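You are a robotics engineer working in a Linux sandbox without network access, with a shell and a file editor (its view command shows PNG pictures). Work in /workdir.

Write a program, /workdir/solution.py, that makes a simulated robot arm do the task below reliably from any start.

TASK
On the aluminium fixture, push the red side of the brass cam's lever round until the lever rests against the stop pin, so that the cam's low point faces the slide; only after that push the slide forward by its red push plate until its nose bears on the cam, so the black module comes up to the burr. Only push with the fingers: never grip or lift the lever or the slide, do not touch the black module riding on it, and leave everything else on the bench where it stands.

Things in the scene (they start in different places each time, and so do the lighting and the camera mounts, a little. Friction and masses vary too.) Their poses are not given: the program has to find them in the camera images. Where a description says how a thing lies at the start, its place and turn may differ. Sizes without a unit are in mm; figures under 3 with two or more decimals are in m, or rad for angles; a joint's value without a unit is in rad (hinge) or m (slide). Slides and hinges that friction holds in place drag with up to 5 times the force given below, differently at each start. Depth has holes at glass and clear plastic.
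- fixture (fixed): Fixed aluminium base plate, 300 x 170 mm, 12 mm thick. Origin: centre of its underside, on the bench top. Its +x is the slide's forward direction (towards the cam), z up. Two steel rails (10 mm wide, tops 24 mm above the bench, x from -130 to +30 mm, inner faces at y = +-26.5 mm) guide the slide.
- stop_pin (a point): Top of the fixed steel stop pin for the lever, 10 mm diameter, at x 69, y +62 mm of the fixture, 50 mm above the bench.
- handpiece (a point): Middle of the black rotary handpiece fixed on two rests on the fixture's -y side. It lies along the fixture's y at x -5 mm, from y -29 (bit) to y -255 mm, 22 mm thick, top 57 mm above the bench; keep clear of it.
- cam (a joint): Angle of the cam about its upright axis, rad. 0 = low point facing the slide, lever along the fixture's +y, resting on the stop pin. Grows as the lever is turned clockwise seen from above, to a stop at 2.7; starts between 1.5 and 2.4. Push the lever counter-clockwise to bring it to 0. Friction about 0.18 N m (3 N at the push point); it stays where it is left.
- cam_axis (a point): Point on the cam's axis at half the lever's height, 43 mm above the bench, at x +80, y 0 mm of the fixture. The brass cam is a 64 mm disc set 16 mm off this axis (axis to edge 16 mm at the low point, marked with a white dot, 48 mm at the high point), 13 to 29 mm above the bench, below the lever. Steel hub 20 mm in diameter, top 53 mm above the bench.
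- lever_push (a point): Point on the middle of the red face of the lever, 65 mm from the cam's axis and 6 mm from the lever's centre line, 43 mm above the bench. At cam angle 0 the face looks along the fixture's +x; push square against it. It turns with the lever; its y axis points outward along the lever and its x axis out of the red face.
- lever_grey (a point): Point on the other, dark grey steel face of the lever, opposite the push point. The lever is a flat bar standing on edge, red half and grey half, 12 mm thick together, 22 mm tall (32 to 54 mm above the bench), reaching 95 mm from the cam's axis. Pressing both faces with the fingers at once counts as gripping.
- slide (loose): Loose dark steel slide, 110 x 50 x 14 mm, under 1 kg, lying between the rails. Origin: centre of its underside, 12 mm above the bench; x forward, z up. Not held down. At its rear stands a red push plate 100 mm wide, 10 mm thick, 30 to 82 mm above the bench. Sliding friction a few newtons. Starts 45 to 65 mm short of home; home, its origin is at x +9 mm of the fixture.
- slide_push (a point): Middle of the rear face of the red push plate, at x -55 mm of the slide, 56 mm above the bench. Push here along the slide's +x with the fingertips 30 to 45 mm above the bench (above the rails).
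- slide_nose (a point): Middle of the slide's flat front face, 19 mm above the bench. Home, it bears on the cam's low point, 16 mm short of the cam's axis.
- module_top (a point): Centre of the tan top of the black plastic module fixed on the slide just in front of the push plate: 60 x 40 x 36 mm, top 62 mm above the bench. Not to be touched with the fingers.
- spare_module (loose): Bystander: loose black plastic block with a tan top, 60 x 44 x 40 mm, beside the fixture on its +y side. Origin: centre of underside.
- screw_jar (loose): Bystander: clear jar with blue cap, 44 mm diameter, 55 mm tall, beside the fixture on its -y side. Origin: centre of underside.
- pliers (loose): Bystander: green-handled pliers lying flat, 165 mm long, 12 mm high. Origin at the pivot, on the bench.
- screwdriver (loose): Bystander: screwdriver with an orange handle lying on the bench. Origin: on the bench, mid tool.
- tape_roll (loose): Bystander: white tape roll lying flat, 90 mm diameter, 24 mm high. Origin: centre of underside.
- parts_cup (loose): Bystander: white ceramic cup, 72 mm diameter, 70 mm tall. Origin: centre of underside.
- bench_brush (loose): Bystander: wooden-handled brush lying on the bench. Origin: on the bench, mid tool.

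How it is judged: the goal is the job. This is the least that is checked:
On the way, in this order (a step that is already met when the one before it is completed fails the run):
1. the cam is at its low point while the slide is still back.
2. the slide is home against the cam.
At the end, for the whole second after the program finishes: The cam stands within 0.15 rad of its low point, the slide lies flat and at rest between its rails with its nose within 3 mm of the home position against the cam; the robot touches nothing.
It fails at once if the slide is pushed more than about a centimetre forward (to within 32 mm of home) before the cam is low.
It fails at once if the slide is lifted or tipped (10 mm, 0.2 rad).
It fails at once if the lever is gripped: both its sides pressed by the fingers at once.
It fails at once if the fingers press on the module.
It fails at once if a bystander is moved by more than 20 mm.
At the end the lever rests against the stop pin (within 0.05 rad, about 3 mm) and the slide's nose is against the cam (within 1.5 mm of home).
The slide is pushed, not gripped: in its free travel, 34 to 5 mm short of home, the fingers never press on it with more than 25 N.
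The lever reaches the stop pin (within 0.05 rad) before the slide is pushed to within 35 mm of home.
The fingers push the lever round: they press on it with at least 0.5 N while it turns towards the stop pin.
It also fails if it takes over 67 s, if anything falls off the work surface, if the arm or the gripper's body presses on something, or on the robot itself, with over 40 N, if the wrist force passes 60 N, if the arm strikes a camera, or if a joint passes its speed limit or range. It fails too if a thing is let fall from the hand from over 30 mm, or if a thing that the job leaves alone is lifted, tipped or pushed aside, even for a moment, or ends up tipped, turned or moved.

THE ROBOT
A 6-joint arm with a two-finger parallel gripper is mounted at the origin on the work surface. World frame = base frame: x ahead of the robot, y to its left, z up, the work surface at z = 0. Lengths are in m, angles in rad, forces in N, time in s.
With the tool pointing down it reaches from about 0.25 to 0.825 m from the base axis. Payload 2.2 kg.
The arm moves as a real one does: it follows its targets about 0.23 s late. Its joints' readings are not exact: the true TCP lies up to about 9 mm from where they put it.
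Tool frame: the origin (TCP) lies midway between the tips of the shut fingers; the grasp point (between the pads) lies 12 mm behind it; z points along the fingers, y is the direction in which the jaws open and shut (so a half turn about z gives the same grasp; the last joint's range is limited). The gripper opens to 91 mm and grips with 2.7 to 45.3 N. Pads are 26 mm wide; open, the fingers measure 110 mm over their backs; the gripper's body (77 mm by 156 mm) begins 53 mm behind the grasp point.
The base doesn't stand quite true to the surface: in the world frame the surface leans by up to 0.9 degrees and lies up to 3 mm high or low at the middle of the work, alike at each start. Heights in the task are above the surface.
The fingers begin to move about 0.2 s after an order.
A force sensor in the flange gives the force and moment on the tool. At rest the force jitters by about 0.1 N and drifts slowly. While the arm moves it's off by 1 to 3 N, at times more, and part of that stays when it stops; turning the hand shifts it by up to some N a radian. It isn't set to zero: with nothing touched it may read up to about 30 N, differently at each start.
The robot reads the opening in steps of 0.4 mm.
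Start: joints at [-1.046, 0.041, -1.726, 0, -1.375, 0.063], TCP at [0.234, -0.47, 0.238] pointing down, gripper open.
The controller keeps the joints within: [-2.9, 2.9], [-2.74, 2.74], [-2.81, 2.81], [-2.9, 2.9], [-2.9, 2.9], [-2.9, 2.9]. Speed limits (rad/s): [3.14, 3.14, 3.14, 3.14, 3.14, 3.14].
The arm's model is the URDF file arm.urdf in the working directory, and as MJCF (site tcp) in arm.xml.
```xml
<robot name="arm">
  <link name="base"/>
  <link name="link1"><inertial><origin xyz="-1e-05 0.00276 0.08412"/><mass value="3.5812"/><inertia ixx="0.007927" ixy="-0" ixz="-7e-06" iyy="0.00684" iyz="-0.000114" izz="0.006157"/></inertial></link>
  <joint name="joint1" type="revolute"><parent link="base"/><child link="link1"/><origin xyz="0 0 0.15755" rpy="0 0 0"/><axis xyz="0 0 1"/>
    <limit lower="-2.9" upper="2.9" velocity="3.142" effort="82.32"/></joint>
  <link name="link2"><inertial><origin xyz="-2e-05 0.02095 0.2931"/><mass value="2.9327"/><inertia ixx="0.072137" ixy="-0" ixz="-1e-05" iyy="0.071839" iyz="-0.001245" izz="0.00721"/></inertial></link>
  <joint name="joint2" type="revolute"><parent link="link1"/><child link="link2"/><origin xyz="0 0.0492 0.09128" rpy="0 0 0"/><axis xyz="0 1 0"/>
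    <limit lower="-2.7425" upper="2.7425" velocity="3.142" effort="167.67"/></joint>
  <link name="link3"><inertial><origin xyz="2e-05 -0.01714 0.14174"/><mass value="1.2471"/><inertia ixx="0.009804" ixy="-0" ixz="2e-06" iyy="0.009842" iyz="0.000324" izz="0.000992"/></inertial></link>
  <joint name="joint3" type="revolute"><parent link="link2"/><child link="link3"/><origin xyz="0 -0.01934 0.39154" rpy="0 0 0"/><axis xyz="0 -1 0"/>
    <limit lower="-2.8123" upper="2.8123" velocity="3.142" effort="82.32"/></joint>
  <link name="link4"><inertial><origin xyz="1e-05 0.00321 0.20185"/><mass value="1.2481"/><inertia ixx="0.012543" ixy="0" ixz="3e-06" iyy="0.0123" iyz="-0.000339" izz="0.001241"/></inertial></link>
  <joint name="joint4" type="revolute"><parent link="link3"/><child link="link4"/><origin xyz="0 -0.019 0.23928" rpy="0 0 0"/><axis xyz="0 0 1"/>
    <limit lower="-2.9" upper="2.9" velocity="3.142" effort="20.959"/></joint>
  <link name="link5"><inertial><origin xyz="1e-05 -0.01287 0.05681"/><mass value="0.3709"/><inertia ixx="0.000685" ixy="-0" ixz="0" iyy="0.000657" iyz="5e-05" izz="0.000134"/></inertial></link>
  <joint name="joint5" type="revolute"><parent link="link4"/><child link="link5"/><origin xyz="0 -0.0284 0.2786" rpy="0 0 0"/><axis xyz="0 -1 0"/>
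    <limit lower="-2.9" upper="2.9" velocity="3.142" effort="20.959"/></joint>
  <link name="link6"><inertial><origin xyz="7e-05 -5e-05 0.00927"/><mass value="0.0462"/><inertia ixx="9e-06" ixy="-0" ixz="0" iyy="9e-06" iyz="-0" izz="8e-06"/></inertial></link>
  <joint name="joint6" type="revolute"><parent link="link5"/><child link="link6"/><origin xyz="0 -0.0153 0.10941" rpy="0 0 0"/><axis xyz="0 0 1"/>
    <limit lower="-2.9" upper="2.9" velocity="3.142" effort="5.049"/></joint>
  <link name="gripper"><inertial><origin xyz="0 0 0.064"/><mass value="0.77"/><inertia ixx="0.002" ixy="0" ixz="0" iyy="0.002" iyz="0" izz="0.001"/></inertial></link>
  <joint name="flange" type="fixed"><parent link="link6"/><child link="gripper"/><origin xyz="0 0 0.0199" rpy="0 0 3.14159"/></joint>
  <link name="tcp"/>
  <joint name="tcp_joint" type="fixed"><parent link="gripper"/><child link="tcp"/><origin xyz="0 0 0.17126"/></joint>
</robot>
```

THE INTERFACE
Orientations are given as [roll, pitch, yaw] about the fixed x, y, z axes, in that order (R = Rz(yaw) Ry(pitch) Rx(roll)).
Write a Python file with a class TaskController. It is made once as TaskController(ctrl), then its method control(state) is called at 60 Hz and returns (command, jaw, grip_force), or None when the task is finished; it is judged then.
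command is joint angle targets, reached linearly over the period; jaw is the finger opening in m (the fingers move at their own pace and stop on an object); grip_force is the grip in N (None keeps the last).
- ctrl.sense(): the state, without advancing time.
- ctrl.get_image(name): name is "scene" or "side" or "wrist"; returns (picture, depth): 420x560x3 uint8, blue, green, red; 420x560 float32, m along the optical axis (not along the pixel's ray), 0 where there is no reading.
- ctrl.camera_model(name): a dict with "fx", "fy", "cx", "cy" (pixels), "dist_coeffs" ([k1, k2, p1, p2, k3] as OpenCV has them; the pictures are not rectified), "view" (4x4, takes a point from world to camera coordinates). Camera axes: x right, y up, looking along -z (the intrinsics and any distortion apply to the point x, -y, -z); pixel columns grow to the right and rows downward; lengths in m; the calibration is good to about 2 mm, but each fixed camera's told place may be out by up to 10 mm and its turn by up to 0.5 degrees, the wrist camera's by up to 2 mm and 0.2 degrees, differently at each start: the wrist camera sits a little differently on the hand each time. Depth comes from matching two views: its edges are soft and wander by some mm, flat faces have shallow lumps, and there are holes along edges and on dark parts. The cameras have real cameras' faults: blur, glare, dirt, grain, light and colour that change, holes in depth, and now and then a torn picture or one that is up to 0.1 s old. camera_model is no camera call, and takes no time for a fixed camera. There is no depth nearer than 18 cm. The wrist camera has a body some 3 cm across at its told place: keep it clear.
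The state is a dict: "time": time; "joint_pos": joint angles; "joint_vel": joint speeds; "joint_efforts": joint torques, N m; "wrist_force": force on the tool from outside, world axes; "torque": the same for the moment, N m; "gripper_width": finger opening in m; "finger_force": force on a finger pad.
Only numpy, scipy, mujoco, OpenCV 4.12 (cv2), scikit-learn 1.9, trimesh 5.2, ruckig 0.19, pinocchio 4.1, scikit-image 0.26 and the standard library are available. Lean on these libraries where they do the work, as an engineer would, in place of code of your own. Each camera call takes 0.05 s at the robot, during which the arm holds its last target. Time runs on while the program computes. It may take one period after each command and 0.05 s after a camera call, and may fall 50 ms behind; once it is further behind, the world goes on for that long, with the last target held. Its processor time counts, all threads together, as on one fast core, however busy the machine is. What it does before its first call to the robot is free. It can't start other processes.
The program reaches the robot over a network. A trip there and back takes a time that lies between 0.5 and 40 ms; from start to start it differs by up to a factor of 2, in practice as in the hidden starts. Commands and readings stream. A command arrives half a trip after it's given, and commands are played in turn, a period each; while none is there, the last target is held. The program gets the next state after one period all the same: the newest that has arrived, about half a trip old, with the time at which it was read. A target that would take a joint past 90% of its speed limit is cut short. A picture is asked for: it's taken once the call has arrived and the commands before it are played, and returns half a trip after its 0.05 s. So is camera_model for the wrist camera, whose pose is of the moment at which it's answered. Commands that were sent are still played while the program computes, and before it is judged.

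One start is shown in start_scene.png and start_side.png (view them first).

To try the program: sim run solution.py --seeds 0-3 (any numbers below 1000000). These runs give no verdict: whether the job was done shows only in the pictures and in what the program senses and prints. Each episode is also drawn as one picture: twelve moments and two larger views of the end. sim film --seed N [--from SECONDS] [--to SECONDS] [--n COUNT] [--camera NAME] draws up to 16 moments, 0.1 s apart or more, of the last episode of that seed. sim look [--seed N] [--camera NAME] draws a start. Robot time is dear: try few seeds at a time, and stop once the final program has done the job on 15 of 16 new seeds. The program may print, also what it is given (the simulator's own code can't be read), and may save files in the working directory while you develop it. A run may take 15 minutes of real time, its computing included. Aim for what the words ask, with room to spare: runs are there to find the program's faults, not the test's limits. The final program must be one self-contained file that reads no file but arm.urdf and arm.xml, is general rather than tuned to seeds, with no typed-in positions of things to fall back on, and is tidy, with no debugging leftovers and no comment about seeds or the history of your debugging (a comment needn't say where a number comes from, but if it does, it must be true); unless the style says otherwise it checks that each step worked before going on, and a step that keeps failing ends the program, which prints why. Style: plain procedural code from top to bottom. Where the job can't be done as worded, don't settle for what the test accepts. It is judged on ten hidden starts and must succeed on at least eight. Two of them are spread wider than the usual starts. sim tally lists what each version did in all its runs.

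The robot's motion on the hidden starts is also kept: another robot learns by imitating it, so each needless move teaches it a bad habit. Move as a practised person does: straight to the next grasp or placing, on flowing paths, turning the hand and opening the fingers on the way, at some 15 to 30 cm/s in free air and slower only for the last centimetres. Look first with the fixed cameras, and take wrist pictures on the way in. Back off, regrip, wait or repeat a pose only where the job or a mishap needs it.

View /workdir/start_scene.png

View /workdir/start_side.png

```bash
cd /workdir; ls -la; cat arm.xml; sim --help; nproc; python -V
```

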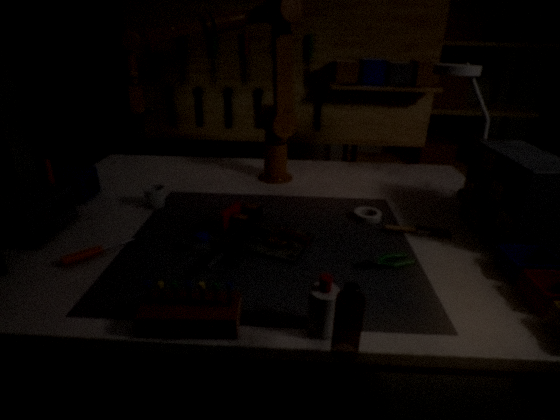

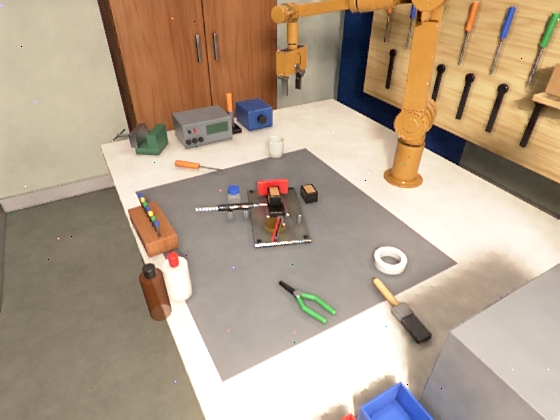

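```text
total 544
drwxr-xr-x  3 agent agent   4096 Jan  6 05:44 .
drwxr-xr-x 23 root  root    4096 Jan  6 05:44 ..
-rw-r--r--  1 agent agent   3023 Jan  1  1970 arm.urdf
-rw-r--r--  1 agent agent   2060 Jan  1  1970 arm.xml
drwxr-xr-x  2 agent agent   4096 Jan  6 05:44 pics
-rw-r--r--  1 agent agent 220811 Jan  1  1970 start_scene.png
-rw-r--r--  1 agent agent 314647 Jan  1  1970 start_side.png
<mujoco model="arm">
  <compiler angle="radian" eulerseq="XYZ"/>
  <worldbody>
    <body name="link1" pos="0 0 0.15755" euler="0 0 0">
      <joint name="joint1" axis="0 0 1" range="-2.9 2.9" armature="1.78"/>
      <inertial pos="-1e-05 0.00276 0.08412" mass="3.5812" fullinertia="0.007927 0.00684 0.006157 -0 -7e-06 -0.000114"/>
      <body name="link2" pos="0 0.0492 0.09128" euler="0 0 0">
        <joint name="joint2" axis="0 1 0" range="-2.7425 2.7425" armature="4.34"/>
        <inertial pos="-2e-05 0.02095 0.2931" mass="2.9327" fullinertia="0.072137 0.071839 0.00721 -0 -1e-05 -0.001245"/>
        <body name="link3" pos="0 -0.01934 0.39154" euler="0 0 0">
          <joint name="joint3" axis="0 -1 0" range="-2.8123 2.8123" armature="1.6"/>
          <inertial pos="2e-05 -0.01714 0.14174" mass="1.2471" fullinertia="0.009804 0.009842 0.000992 -0 2e-06 0.000324"/>
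          <body name="link4" pos="0 -0.019 0.23928" euler="0 0 0">
            <joint name="joint4" axis="0 0 1" range="-2.9 2.9" armature="0.279"/>
            <inertial pos="1e-05 0.00321 0.20185" mass="1.2481" fullinertia="0.012543 0.0123 0.001241 0 3e-06 -0.000339"/>
            <body name="link5" pos="0 -0.0284 0.2786" euler="0 0 0">
              <joint name="joint5" axis="0 -1 0" range="-2.9 2.9" armature="0.121"/>
              <inertial pos="1e-05 -0.01287 0.05681" mass="0.3709" fullinertia="0.000685 0.000657 0.000134 -0 0 5e-05"/>
              <body name="link6" pos="0 -0.0153 0.10941" euler="0 0 0">
                <joint name="joint6" axis="0 0 1" range="-2.9 2.9" armature="0.0127"/>
                <inertial pos="7e-05 -5e-05 0.00927" mass="0.0462" fullinertia="9e-06 9e-06 8e-06 -0 0 -0"/>
                <body name="gripper" pos="0 0 0.0199" euler="0 0 3.14159">
                  <inertial pos="0 0 0.064" mass="0.77" diaginertia="0.002 0.002 0.001"/>
                  <site name="tcp" pos="0 0 0.17126"/>
                </body>
              </body>
            </body>
          </body>
        </body>
      </body>
    </body>
  </worldbody>
</mujoco>usage: sim [-h] {run,look,film,tally} ...

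positional arguments:
  {run,look,film,tally}

options:
  -h, --help            show this help message and exit
4
Python 3.13.15
```

```bash
cd /workdir; for c in run look film tally; do sim $c --help; done; sim look --seed 1; sim look --seed 1 --camera wrist; ls pics
```

```text
usage: sim run [-h] [--seeds SEEDS] [--film] program

positional arguments:
  program

options:
  -h, --help     show this help message and exit
  --seeds SEEDS
  --film
usage: sim look [-h] [--seed SEED] [--camera CAMERA]

options:
  -h, --help       show this help message and exit
  --seed SEED
  --camera CAMERA
usage: sim film [-h] [--seed SEED] [--from START] [--to STOP] [--n N]
                [--camera CAMERA]

options:
  -h, --help       show this help message and exit
  --seed SEED
  --from START
  --to STOP
  --n N
  --camera CAMERA
usage: sim tally [-h] [program]

positional arguments:
  program

options:
  -h, --help  show this help message and exit
picture: /workdir/pics/look_1.png
picture: /workdir/pics/look_2.png
look_1.png
look_2.png
```

View /workdir/pics/look_1.png

View /workdir/pics/look_2.png

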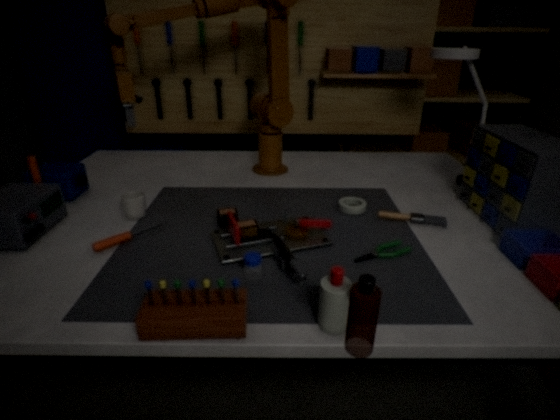

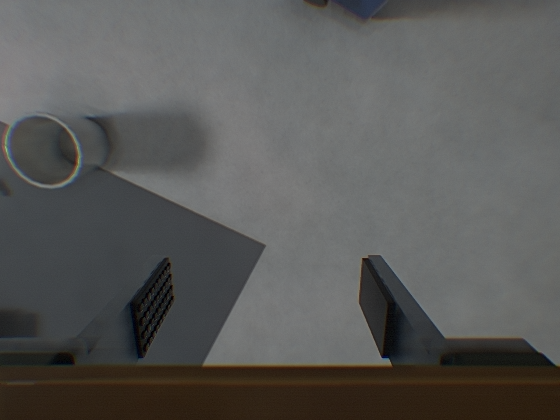

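```bash
cd /workdir; mkdir -p dev data; cat > dev/grab.py <<'E'
import numpy as np, pickle, os, time
class TaskController:
    def __init__(s, ctrl):
        s.c=ctrl
    def control(s, st):
        d={'state':st}
        for n in ['scene','side','wrist']:
            d[n]=[s.c.get_image(n) for _ in range(2 if n!='wrist' else 1)]
            d[n+'_m']=s.c.camera_model(n)
        k=len([f for f in os.listdir('/workdir/data') if f.startswith('fix')])
        pickle.dump(d,open(f'/workdir/data/fix_{time.time():.3f}.pkl','wb'))
        print(st, s.c.sense()['time'])
        print(d['wrist_m'],d['side_m'],d['scene_m'])
        return None
E
sim run dev/grab.py --seeds 0-7 | cut -c1-400 | head -80; ls data pics
```

```text
seed 0: ran (1.63 s)
  peaks (forces smoothed over 0.04 s; joint_speed as a share of its limit): {'wrist_N': 0.03, 'joint_speed': 0.0}
  printed:
    {'time': 0.0, 'joint_pos': array([-1.04642655e+00,  4.16029480e-02, -1.72700208e+00,  1.44814580e-04,
           -1.37459392e+00,  6.25215848e-02]), 'joint_vel': array([ 0.0005788 , -0.00052239, -0.00135372, -0.00046611, -0.00154998,
           -0.00023634]), 'joint_efforts': array([-2.63945408e-02, -1.94923449e+01,  1.27834022e+01, -4.85276445e-01,
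           -2.49276320e-02,  1.03095597e-02]), 'wrist_force': array([  5.07194643,   9.1542213 , -15.29542463]), 'torque': array([ 0.27808318, -0.03365527,  0.07259047]), 'finger_force': 0.0, 'gripper_width': 0.091298} 0.325
    {'fx': 343.8225, 'fy': 343.30625000000003, 'cx': 278.03875, 'cy': 212.60625000000002, 'dist_coeffs': array([-0.05118,  0.06242,  0.00037,  0.00159, -0.02186]), 'view': array([[-0.89508232, -0.44589776, -0.00168277, -0.00391939],
           [ 0.42704066, -0.85613094, -0.29099156, -0.46576471],
           [ 0.12831181, -0.26118001,  0.95672414, -0.54861102],
           [ 0.        ,  0.        ,  0.        ,  1.        ]])} {'fx': 377.475, 'fy': 377.06666666666666, 'cx': 287.94083333333333, 'cy': 210.02499999999998, 'dist_coeffs': array([-5.457e-02,  6.415e-02,  2.800e-04, -1.000e-05, -2.073e-02]), 'view': array([[-0.85578769,  0.51628687,  0.03279173,  0.44230605],
           [-0.27416613, -0.50638003,  0.8175648 ,  0.10624316],
           [ 0.43870305,  0.6906715 ,  0.57490217, -1.44986392],
           [ 0.        ,  0.        ,  0.        ,  1.        ]])} {'fx': 376.075, 'fy': 375.90000000000003, 'cx': 280.375, 'cy': 209.85, 'dist_coeffs': array([-0.028 ,  0.0185,  0.    ,  0.    ,  0.    ]), 'view': array([[-0.0317763 ,  0.99924043,  0.02255728, -0.02135258],
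           [-0.44538378, -0.0343603 ,  0.8946802 ,  0.17520389],
           [ 0.8947757 ,  0.01838298,  0.44613732, -1.58268758],
           [ 0.        ,  0.        ,  0.        ,  1.        ]])}
seed 1: ran (1.6 s)
  peaks (forces smoothed over 0.04 s; joint_speed as a share of its limit): {'wrist_N': 0.03, 'joint_speed': 0.0}
  printed:
    {'time': 0.0, 'joint_pos': array([-1.04639002e+00,  4.16364200e-02, -1.72705302e+00,  1.08459398e-04,
           -1.37458360e+00,  6.26181915e-02]), 'joint_vel': array([-3.15425652e-04,  1.07980770e-04, -1.16299257e-03,  1.82607599e-05,
            9.38375483e-04,  8.91971620e-04]), 'joint_efforts': array([-2.08053661e-02, -1.95261426e+01,  1.27961586e+01, -4.81448816e-01,
            3.55355825e-03,  2.40015091e-02]), 'wrist_force': array([ 1.19909129, -9.15054276, -3.95556007]), 'torque': array([ 0.02041744,  0.00827382, -0.00500041]), 'finger_force': 0.0, 'gripper_width': 0.091298} 0.3
    {'fx': 343.8225, 'fy': 343.30625000000003, 'cx': 278.03875, 'cy': 212.60625000000002, 'dist_coeffs': array([-0.05118,  0.06242,  0.00037,  0.00159, -0.02186]), 'view': array([[-0.89508222, -0.44589796, -0.00168284, -0.00392068],
           [ 0.42704079, -0.85613069, -0.29099212, -0.46576401],
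           [ 0.12831206, -0.26118051,  0.95672397, -0.54861177],
           [ 0.        ,  0.        ,  0.        ,  1.        ]])} {'fx': 377.475, 'fy': 377.06666666666666, 'cx': 287.94083333333333, 'cy': 210.02499999999998, 'dist_coeffs': array([-5.457e-02,  6.415e-02,  2.800e-04, -1.000e-05, -2.073e-02]), 'view': array([[-0.84027334,  0.54212574, -0.0063552 ,  0.4254128 ],
           [-0.31902088, -0.48492392,  0.81429385,  0.13117662],
           [ 0.43836787,  0.68625686,  0.58041807, -1.46866592],
           [ 0.        ,  0.        ,  0.        ,  1.        ]])} {'fx': 376.075, 'fy': 375.90000000000003, 'cx': 280.375, 'cy': 209.85, 'dist_coeffs': array([-0.028 ,  0.0185,  0.    ,  0.    ,  0.    ]), 'view': array([[-0.00430099,  0.99975146,  0.02187526, -0.03915853],
           [-0.42396508, -0.02163515,  0.90542008,  0.1751916 ],
           [ 0.90566832, -0.00538015,  0.42395276, -1.5724067 ],
           [ 0.        ,  0.        ,  0.        ,  1.        ]])}
seed 2: ran (1.63 s)
  peaks (forces smoothed over 0.04 s; joint_speed as a share of its limit): {'wrist_N': 0.03, 'joint_speed': 0.0}
  printed:
    {'time': 0.0, 'joint_pos': array([-1.04634086e+00,  4.16376702e-02, -1.72702953e+00,  1.41408661e-04,
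           -1.37462334e+00,  6.26474932e-02]), 'joint_vel': array([-0.00047668, -0.00069938,  0.00076358,  0.00053864,  0.0003118 ,
           -0.00118718]), 'joint_efforts': array([-2.63019503e-02, -1.95488618e+01,  1.27823950e+01, -4.85790257e-01,
           -2.25889442e-02, -1.85658907e-02]), 'wrist_force': array([ -0.38452743,  -3.13868761, -13.23883975]), 'torque': array([ 0.10000501, -0.19062749,  0.04299594]), 'finger_force': 0.0, 'gripper_width': 0.091298} 0.325
    {'fx': 343.8225, 'fy': 343.30625000000003, 'cx': 278.03875, 'cy': 212.60625000000002, 'dist_coeffs': array([-0.05118,  0.06242,  0.00037,  0.00159, -0.02186]), 'view': array([[-0.89508232, -0.44589776, -0.00168277, -0.00391854],
           [ 0.42704066, -0.85613094, -0.29099156, -0.46576476],
           [ 0.12831181, -0.26118001,  0.95672414, -0.54861078],
           [ 0.        ,  0.        ,  0.        ,  1.        ]])} {'fx': 377.475, 'fy': 377.06666666666666, 'cx': 287.94083333333333, 'cy': 210.02499999999998, 'dist_coeffs': array([-5.457e-02,  6.415e-02,  2.800e-04, -1.000e-05, -2.073e-02]), 'view': array([[-0.86477044,  0.50191033,  0.01606574,  0.46353591],
           [-0.2880513 , -0.52199841,  0.80283505,  0.12241095],
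           [ 0.41133749,  0.68964026,  0.59598472, -1.47158082],
           [ 0.        ,  0.        ,  0.        ,  1.        ]])} {'fx': 376.075, 'fy': 375.90000000000003, 'cx': 280.375, 'cy': 209.85, 'dist_coeffs': array([-0.028 ,  0.0185,  0.    ,  0.    ,  0.    ]), 'view': array([[-0.0411785 ,  0.99913414, -0.00594121, -0.00204122],
           [-0.43946954, -0.01277156,  0.8981667 ,  0.18812326],
           [ 0.89731313,  0.03959614,  0.43961493, -1.59166802],
           [ 0.        ,  0.        ,  0.        ,  1.        ]])}
seed 3: ran (1.62 s)
  peaks (forces smoothed over 0.04 s; joint_speed as a share of its limit): {'wrist_N': 0.03, 'joint_speed': 0.0}
  printed:
    {'time': 0.0, 'joint_pos': array([-1.04637629e+00,  4.16310984e-02, -1.72706601e+00,  1.37258019e-04,
           -1.37453444e+00,  6.25989469e-02]), 'joint_vel': array([-6.89641647e-04,  5.26127483e-04,  8.27719059e-05,  7.96053285e-04,
           -7.27207206e-04, -8.83510528e-04]), 'joint_efforts': array([-4.78738901e-02, -1.95870323e+01,  1.27765884e+01, -4.56874419e-01,
           -1.04264926e-02, -3.69617199e-03]), 'wrist_force': array([4.44961683, 0.27089312, 0.9795983 ]), 'torque': array([-0.00803158, -0.05876613,  0.0382586 ]), 'finger_force': 0.0, 'gripper_width': 0.091298} 0.3167
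    {'fx': 343.8225, 'fy': 343.30625000000003, 'cx': 278.03875, 'cy': 212.60625000000002, 'dist_coeffs': array([-0.05118,  0.06242,  0.00037,  0.00159, -0.02186]), 'view': array([[-0.89508227, -0.44589785, -0.00168293, -0.00391881],
           [ 0.42704073, -0.85613077, -0.29099198, -0.4657639 ],
           [ 0.12831188, -0.26118044,  0.95672401, -0.54861166],
           [ 0.        ,  0.        ,  0.        ,  1.        ]])} {'fx': 377.475, 'fy': 377.06666666666666, 'cx': 287.94083333333333, 'cy': 210.02499999999998, 'dist_coeffs': array([-5.457e-02,  6.415e-02,  2.800e-04, -1.000e-05, -2.073e-02]), 'view': array([[-0.85976579,  0.51048772,  0.0143203 ,  0.43296995],
           [-0.27360451, -0.48412086,  0.83112428,  0.08254569],
           [ 0.43121149,  0.71065412,  0.5559023 , -1.45716197],
           [ 0.        ,  0.        ,  0.        ,  1.        ]])} {'fx': 376.075, 'fy': 375.90000000000003, 'cx': 280.375, 'cy': 209.85, 'dist_coeffs': array([-0.028 ,  0.0185,  0.    ,  0.    ,  0.    ]), 'view': array([[-0.03210771,  0.99947151,  0.00507994, -0.00564579],
           [-0.44371219, -0.018808  ,  0.89597196,  0.19427515],
           [ 0.89559399,  0.02651358,  0.44408157, -1.5921642 ],
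           [ 0.        ,  0.        ,  0.        ,  1.        ]])}
seed 4: ran (1.63 s)
  peaks (forces smoothed over 0.04 s; joint_speed as a share of its limit): {'wrist_N': 0.03, 'joint_speed': 0.0}
  printed:
    {'time': 0.0, 'joint_pos': array([-1.04638142e+00,  4.16379577e-02, -1.72703984e+00,  1.66543937e-04,
           -1.37457598e+00,  6.25964572e-02]), 'joint_vel': array([-2.09166323e-04,  1.86239957e-04, -4.26557071e-04, -5.05131528e-04,
           -1.06859192e-03,  7.12605251e-05]), 'joint_efforts': array([-3.07968336e-02, -1.95688596e+01,  1.27764730e+01, -4.75569285e-01,
           -4.56389129e-02, -1.41041254e-02]), 'wrist_force': array([-11.4015978 ,  -1.2163092 ,  -3.29780886]), 'torque': array([-0.0550496 ,  0.30895119,  0.08429154]), 'finger_force': 0.0, 'gripper_width': 0.091298} 0.325
    {'fx': 343.8225, 'fy': 343.30625000000003, 'cx': 278.03875, 'cy': 212.60625000000002, 'dist_coeffs': array([-0.05118,  0.06242,  0.00037,  0.00159, -0.02186]), 'view': array([[-0.89508232, -0.44589776, -0.00168277, -0.00392202],
           [ 0.42704066, -0.85613094, -0.29099156, -0.46576444],
           [ 0.12831181, -0.26118001,  0.95672414, -0.54861189],
           [ 0.        ,  0.        ,  0.        ,  1.        ]])} {'fx': 377.475, 'fy': 377.06666666666666, 'cx': 287.94083333333333, 'cy': 210.02499999999998, 'dist_coeffs': array([-5.457e-02,  6.415e-02,  2.800e-04, -1.000e-05, -2.073e-02]), 'view': array([[-0.83223877,  0.55398026,  0.02201149,  0.41470263],
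           [-0.30577738, -0.49175976,  0.81527452,  0.10097421],
data:
fix_1799214325.861.pkl
fix_1799214326.473.pkl
fix_1799214326.592.pkl
fix_1799214326.782.pkl
fix_1799214330.593.pkl
fix_1799214331.166.pkl
fix_1799214331.177.pkl
fix_1799214331.390.pkl

pics:
look_1.png
look_2.png
```

```bash
cd /workdir; cat > dev/ortho.py <<'E'
import numpy as np, pickle, glob, cv2
def proj(m,P):
    V=m['view']; c=(P@V[:3,:3].T+V[:3,3])*[1,-1,-1]
    K=np.array([[m['fx'],0,m['cx']],[0,m['fy'],m['cy']],[0,0,1]])
    return cv2.projectPoints(c.reshape(-1,1,3),np.zeros(3),np.zeros(3),K,np.array(m['dist_coeffs']))[0].reshape(-1,2)
rows=[]
for f in sorted(glob.glob('data/fix*')):
    d=pickle.load(open(f,'rb')); r=[]
    for n in ['side','scene']:
        im,dp=d[n][0]; m=d[n+'_m']
        u,v=proj(m,np.array([[.55,0,0.]]))[0].astype(int)
        c=im[v-50:v+50,u-80:u+80].astype(float); c=np.clip(c*120/c.mean(),0,255).astype(np.uint8)
        r.append(cv2.resize(c,None,fx=3,fy=3,interpolation=cv2.INTER_CUBIC))
        vv,uu=np.mgrid[:420,:560]
        K=np.array([[m['fx'],0,m['cx']],[0,m['fy'],m['cy']],[0,0,1]])
        xy=cv2.undistortPoints(np.stack([uu,vv],-1).reshape(-1,1,2).astype(float),K,np.array(m['dist_coeffs'])).reshape(420,560,2)
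        P=np.dstack([xy[...,0]*dp,-xy[...,1]*dp,-dp]); V=np.linalg.inv(m['view']); P=P@V[:3,:3].T+V[:3,3]
        z=cv2.applyColorMap(np.clip((P[...,2]+.02)/.11*255,0,255).astype(np.uint8),cv2.COLORMAP_TURBO); z[dp==0]=0
        r.append(cv2.resize(z[v-50:v+50,u-80:u+80],None,fx=3,fy=3,interpolation=cv2.INTER_NEAREST))
    rows.append(np.hstack(r))
cv2.imwrite('pics/a.png',np.vstack(rows[:4]));cv2.imwrite('pics/b.png',np.vstack(rows[4:8]))
E
python dev/ortho.py
```

View /workdir/pics/a.png

View /workdir/pics/b.png

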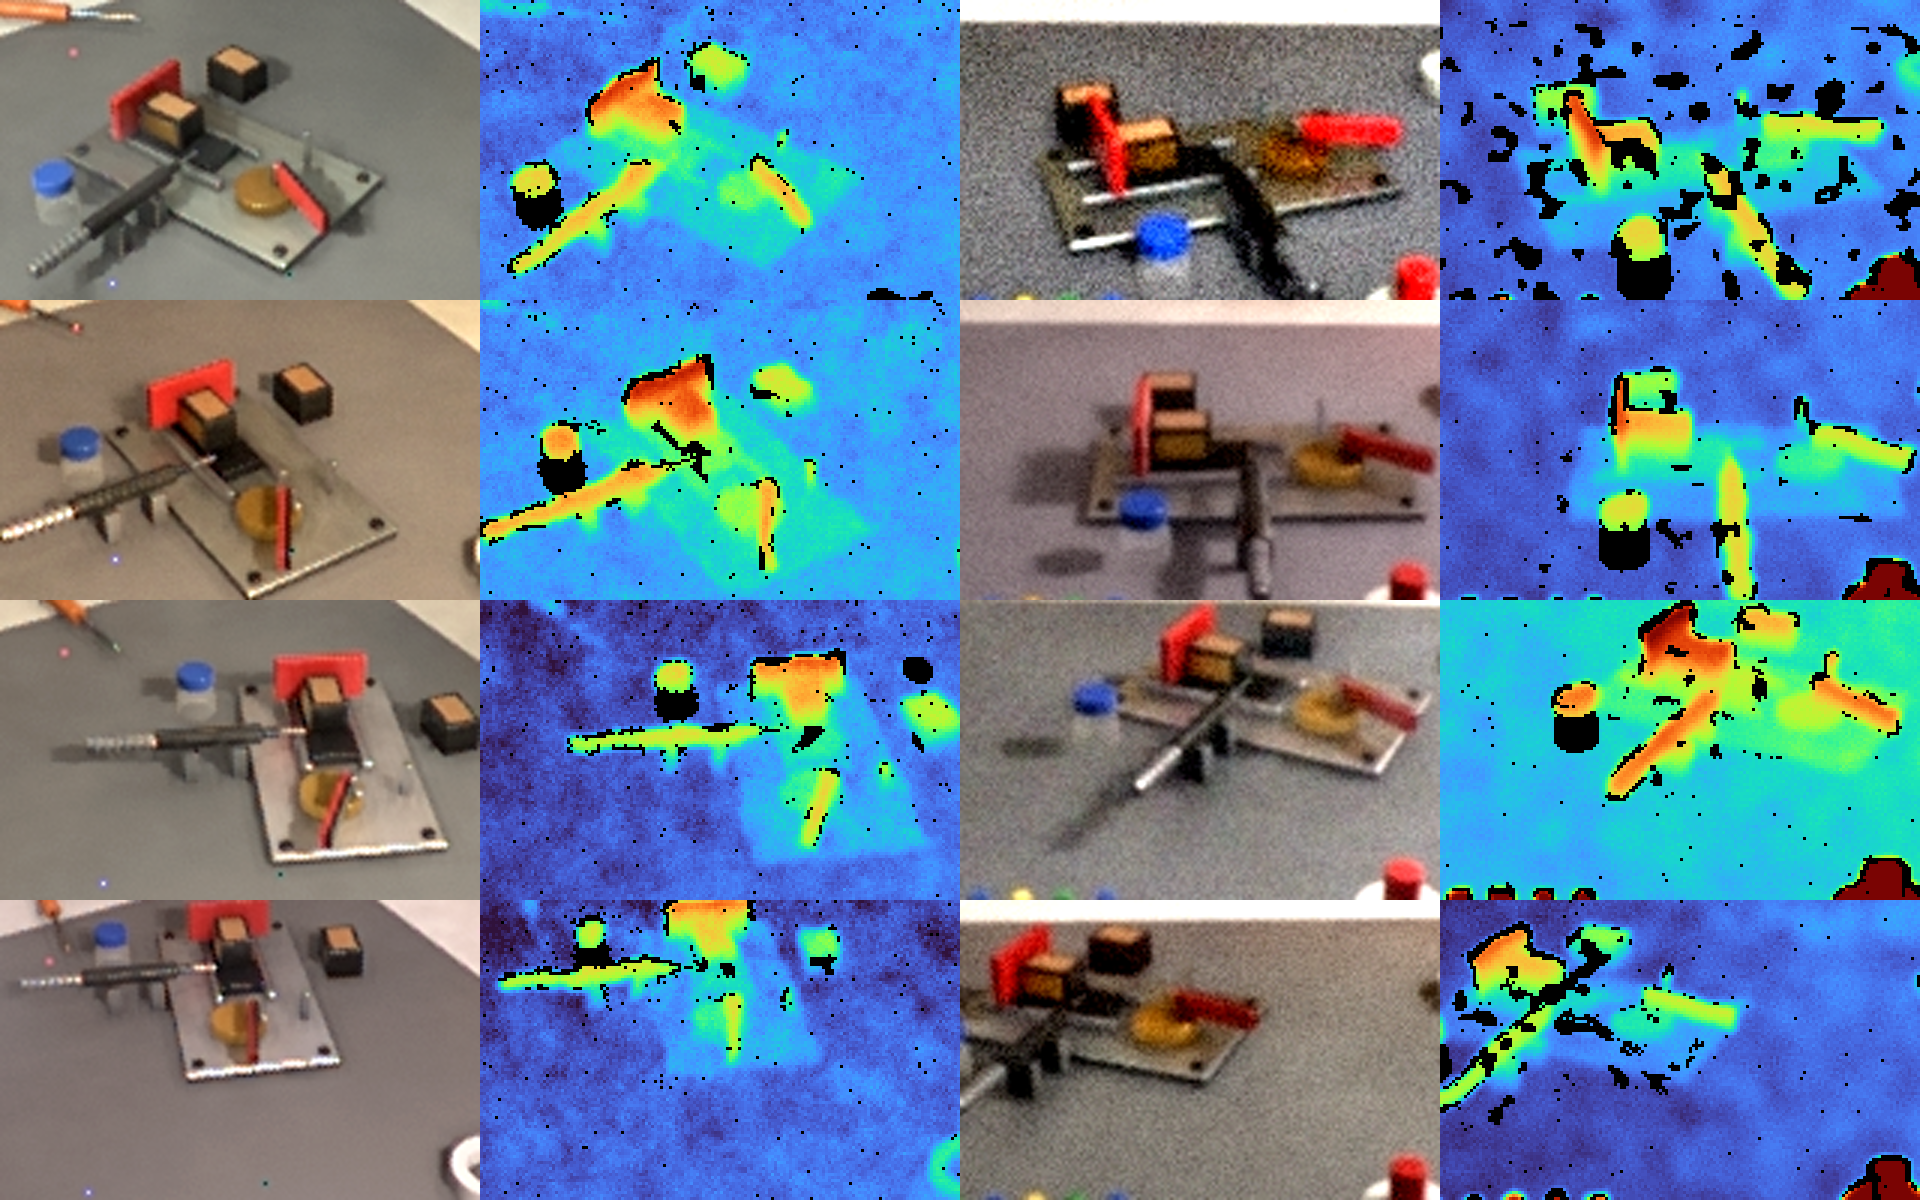

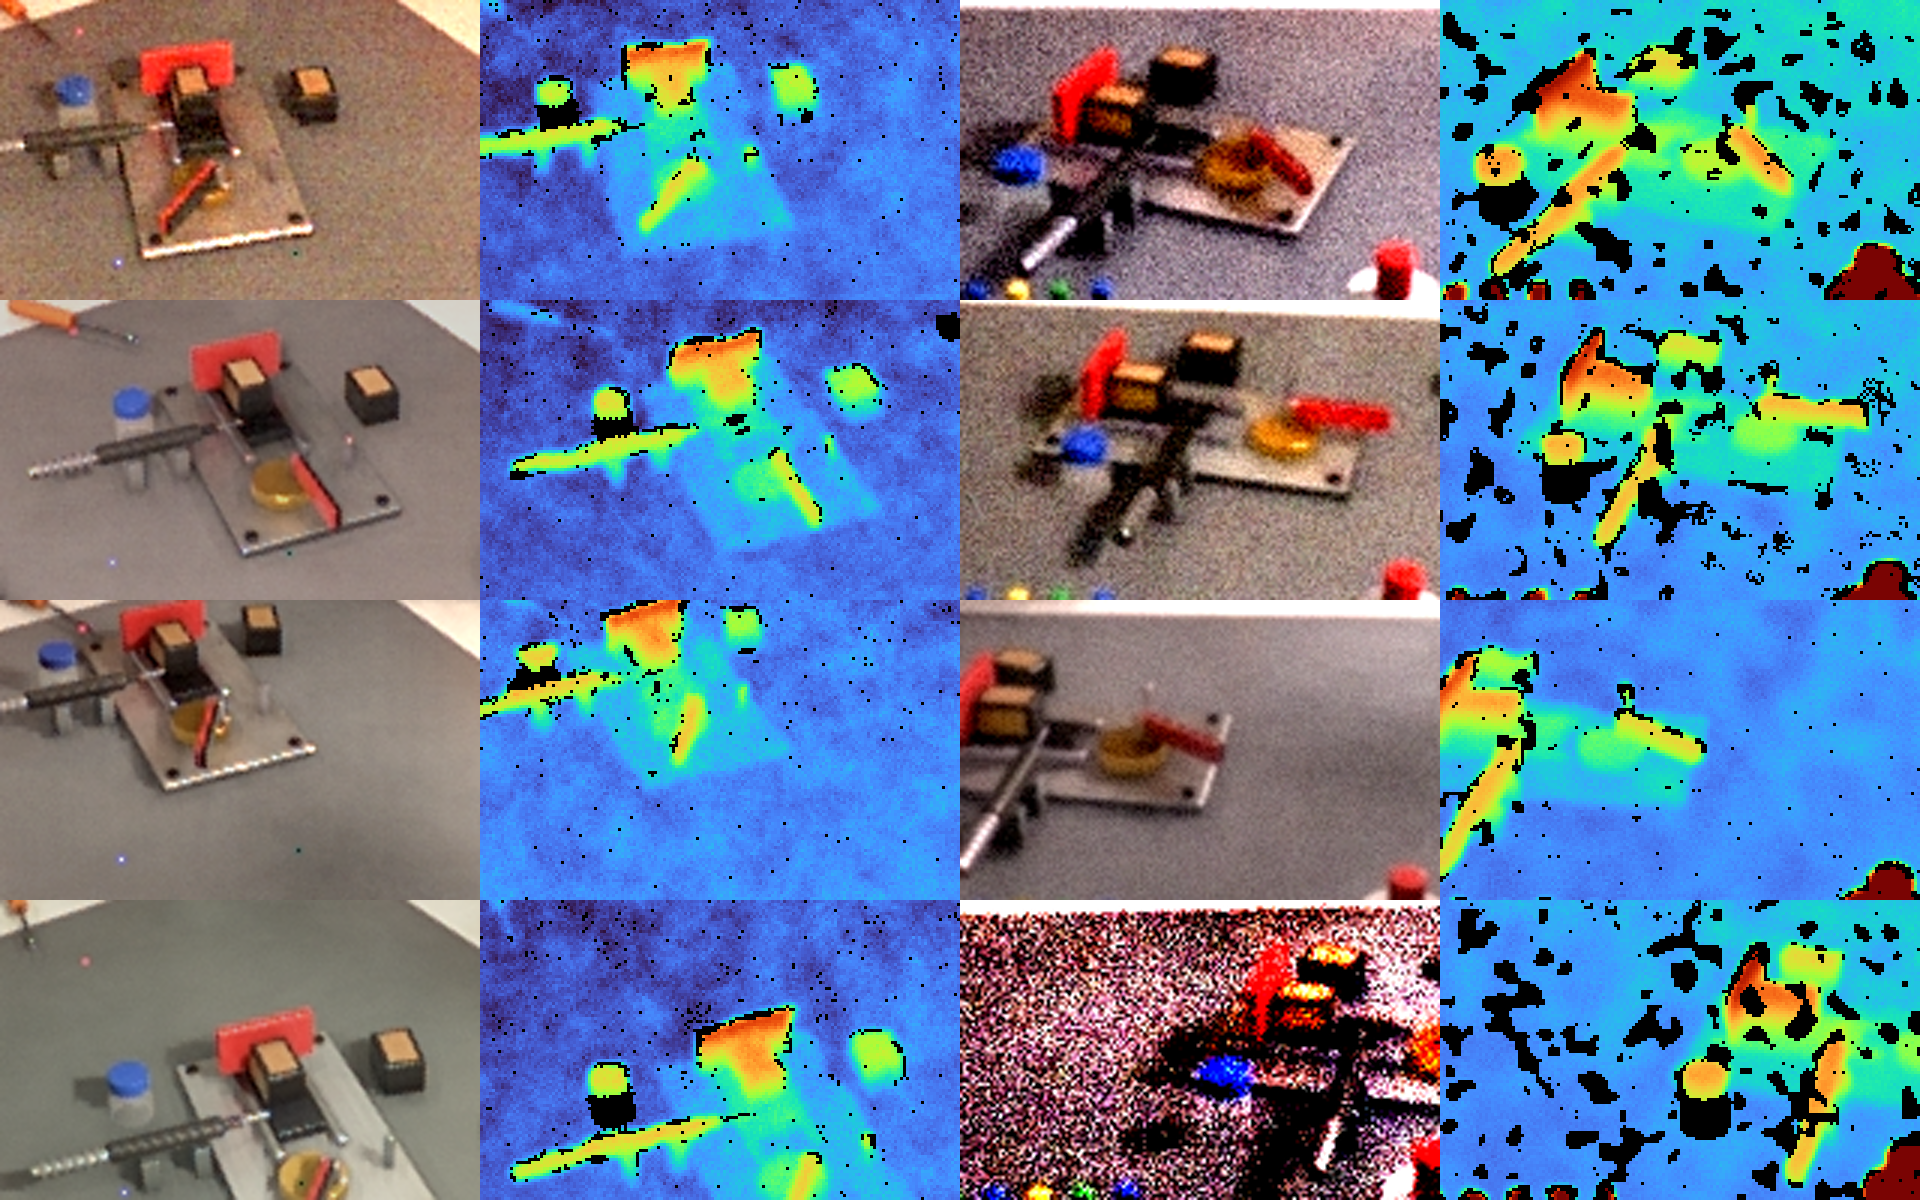

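```bash
cd /workdir; cat > dev/kin.py <<'E'
import numpy as np, mujoco, pickle, glob
np.set_printoptions(precision=4,suppress=True)
m=mujoco.MjModel.from_xml_path('arm.xml'); d=mujoco.MjData(m)
for f in sorted(glob.glob('data/fix*'))[:3]:
    D=pickle.load(open(f,'rb'))
    d.qpos[:]=D['state']['joint_pos']; mujoco.mj_kinematics(m,d)
    T=np.eye(4); T[:3,:3]=d.site_xmat[0].reshape(3,3); T[:3,3]=d.site_xpos[0]
    print(T); print(np.linalg.inv(T)@np.linalg.inv(D['wrist_m']['view']))
E
python dev/kin.py
cat > dev/per.py <<'E'
import numpy as np, cv2
from scipy.optimize import least_squares
from scipy.spatial.transform import Rotation

def pixel_rays(model):
    K=np.array([[model['fx'],0,model['cx']],[0,model['fy'],model['cy']],[0,0,1]])
    x,y=cv2.initUndistortRectifyMap(K,None,None,np.eye(3),(560,420),cv2.CV_32FC1) if False else (None,None)
    v,u=np.mgrid[:420,:560]
    xy=cv2.undistortPoints(np.dstack([u,v]).reshape(-1,1,2).astype(np.float32),K,np.array(model['dist_coeffs'])).reshape(420,560,2)
    return np.dstack([xy[...,0],-xy[...,1],-np.ones((420,560),np.float32)])

def cloud(depth,rays,pose):
    ok=depth>0
    return (rays[ok]*depth[ok,None])@pose[:3,:3].T+pose[:3,3], ok

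def bench_plane(P):
    P=P[np.abs(P[:,2])<.04]; P=P[::max(1,len(P)//3000)]
    A=np.c_[P[:,:2],np.ones(len(P))]
    c=np.array([0,0,np.median(P[:,2])])
    for band in (.012,.008,.005,.004):
        k=np.abs(A@c-P[:,2])<band
        c=np.linalg.lstsq(A[k],P[k,2],rcond=None)[0]
    return c

def box(x,y,z,hx,hy,z0,z1):
    a,b,c=np.abs(x)-hx,np.abs(y)-hy,np.abs(z-(z0+z1)/2)-(z1-z0)/2
    return np.sqrt(np.maximum(a,0)**2+np.maximum(b,0)**2+np.maximum(c,0)**2)+np.minimum(np.maximum(np.maximum(a,b),c),0)
def cyl(x,y,z,r,z0,z1):
    a,c=np.hypot(x,y)-r,np.abs(z-(z0+z1)/2)-(z1-z0)/2
    return np.hypot(np.maximum(a,0),np.maximum(c,0))+np.minimum(np.maximum(a,c),0)
def sdf(P,cam,s):
    x,y,z=P.T
    n=(x-.08)*np.cos(cam)-y*np.sin(cam); d=(x-.08)*np.sin(cam)+y*np.cos(cam)
    return np.minimum.reduce([z,box(x,y,z,.15,.085,-.05,.012),box(x+.05,np.abs(y)-.0315,z,.08,.005,0,.024),
      cyl(x-.069,y-.062,z,.005,0,.05),cyl(x+.005,z-.046,y,.011,-.2,-.06),
      cyl(n-.016,d,z,.032,0,.029),cyl(n,d,z,.01,0,.053),box(n,d-.0475,z,.006,.0475,.032,.054),
      box(x-s,y,z,.055,.025,0,.026),box(x-s+.05,y,z,.005,.05,.03,.082),box(x-s+.015,y,z,.03,.02,0,.062)])
E
cat > dev/t1.py <<'E'
import sys; sys.path.insert(0,'dev')
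from per import *
import pickle,glob,time
np.set_printoptions(precision=4,suppress=True)
rows=[]
for f in sorted(glob.glob('data/fix*')):
    D=pickle.load(open(f,'rb')); r=[]; allp=[]
    for n in ['side','scene']:
        m=D[n+'_m']; t=time.time(); rays=pixel_rays(m); t1=time.time()
        P,ok=cloud(D[n][0][1],rays,np.linalg.inv(m['view']))
        k=(P[:,0]>.15)&(P[:,0]<.95)&(np.abs(P[:,1])<.5); P=P[k]
        c=bench_plane(P); P[:,2]-=P[:,:2]@c[:2]+c[2]
        print(n,c,t1-t,time.time()-t1); allp.append(P)
    for P in allp+[np.vstack(allp)]:
        H=np.full((160,200),-1.); i=((P[:,0]-.15)/.005).astype(int); j=((P[:,1]+.5)/.005).astype(int)
        np.maximum.at(H,(i,j),P[:,2])
        z=cv2.applyColorMap(np.clip((H+.01)/.11*255,0,255).astype(np.uint8),cv2.COLORMAP_TURBO); z[H==-1]=0
        r.append(cv2.resize(z,None,fx=2,fy=2,interpolation=cv2.INTER_NEAREST))
    rows.append(np.hstack(r))
cv2.imwrite('pics/a.png',np.vstack(rows[4:]))
E
python dev/t1.py
```

View /workdir/pics/a.png

```text
[[ 0.4455 -0.8953 -0.0007  0.2337]
 [-0.8953 -0.4455  0.0015 -0.4696]
 [-0.0017 -0.     -1.      0.2376]
 [ 0.      0.      0.      1.    ]]
[[ 0.0004  0.9572  0.2894  0.0804]
 [ 1.     -0.0009  0.0015  0.0044]
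 [ 0.0017  0.2894 -0.9572 -0.1518]
 [ 0.      0.      0.      1.    ]]
[[ 0.4456 -0.8953 -0.0007  0.2338]
 [-0.8953 -0.4456  0.0015 -0.4696]
 [-0.0016 -0.     -1.      0.2376]
 [ 0.      0.      0.      1.    ]]
[[ 0.0004  0.9572  0.2894  0.0804]
 [ 1.     -0.0008  0.0015  0.0044]
 [ 0.0017  0.2894 -0.9572 -0.1518]
 [ 0.      0.      0.      1.    ]]
[[ 0.4456 -0.8952 -0.0007  0.2337]
 [-0.8952 -0.4456  0.0015 -0.4697]
 [-0.0016 -0.     -1.      0.2377]
 [ 0.      0.      0.      1.    ]]
[[ 0.0004  0.9572  0.2894  0.0804]
 [ 1.     -0.0008  0.0015  0.0043]
 [ 0.0016  0.2894 -0.9572 -0.1518]
 [ 0.      0.      0.      1.    ]]
side [-0.01    0.0114  0.0045] 0.02367877960205078 0.020506620407104492
scene [-0.0053  0.0161 -0.0019] 0.02039027214050293 0.011484861373901367
side [-0.0036  0.0049  0.0051] 0.020656347274780273 0.011846303939819336
scene [-0.0047  0.01   -0.0052] 0.01898789405822754 0.010998725891113281
side [-0.013   0.0158 -0.0012] 0.019760847091674805 0.010347366333007812
scene [-0.0136  0.0192  0.0193] 0.01866769790649414 0.009860038757324219
side [-0.0005  0.0161 -0.0079] 0.019659757614135742 0.010847330093383789
scene [-0.0079  0.0203 -0.0048] 0.018769502639770508 0.009734153747558594
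side [-0.0119  0.0158 -0.0006] 0.018919706344604492 0.01320958137512207
scene [-0.0132  0.0115  0.0151] 0.01850581169128418 0.011797666549682617
side [-0.0036  0.0167 -0.0056] 0.018761873245239258 0.00972890853881836
scene [-0.0101  0.0084  0.0081] 0.019206762313842773 0.009648323059082031
side [ 0.0002  0.0119 -0.0014] 0.018633127212524414 0.014005422592163086
scene [-0.0035  0.0154  0.0011] 0.01863408088684082 0.011883258819580078
side [-0.0071  0.0134 -0.0027] 0.018695592880249023 0.010328292846679688
scene [-0.0118  0.0154  0.0093] 0.018657445907592773 0.009020328521728516
```

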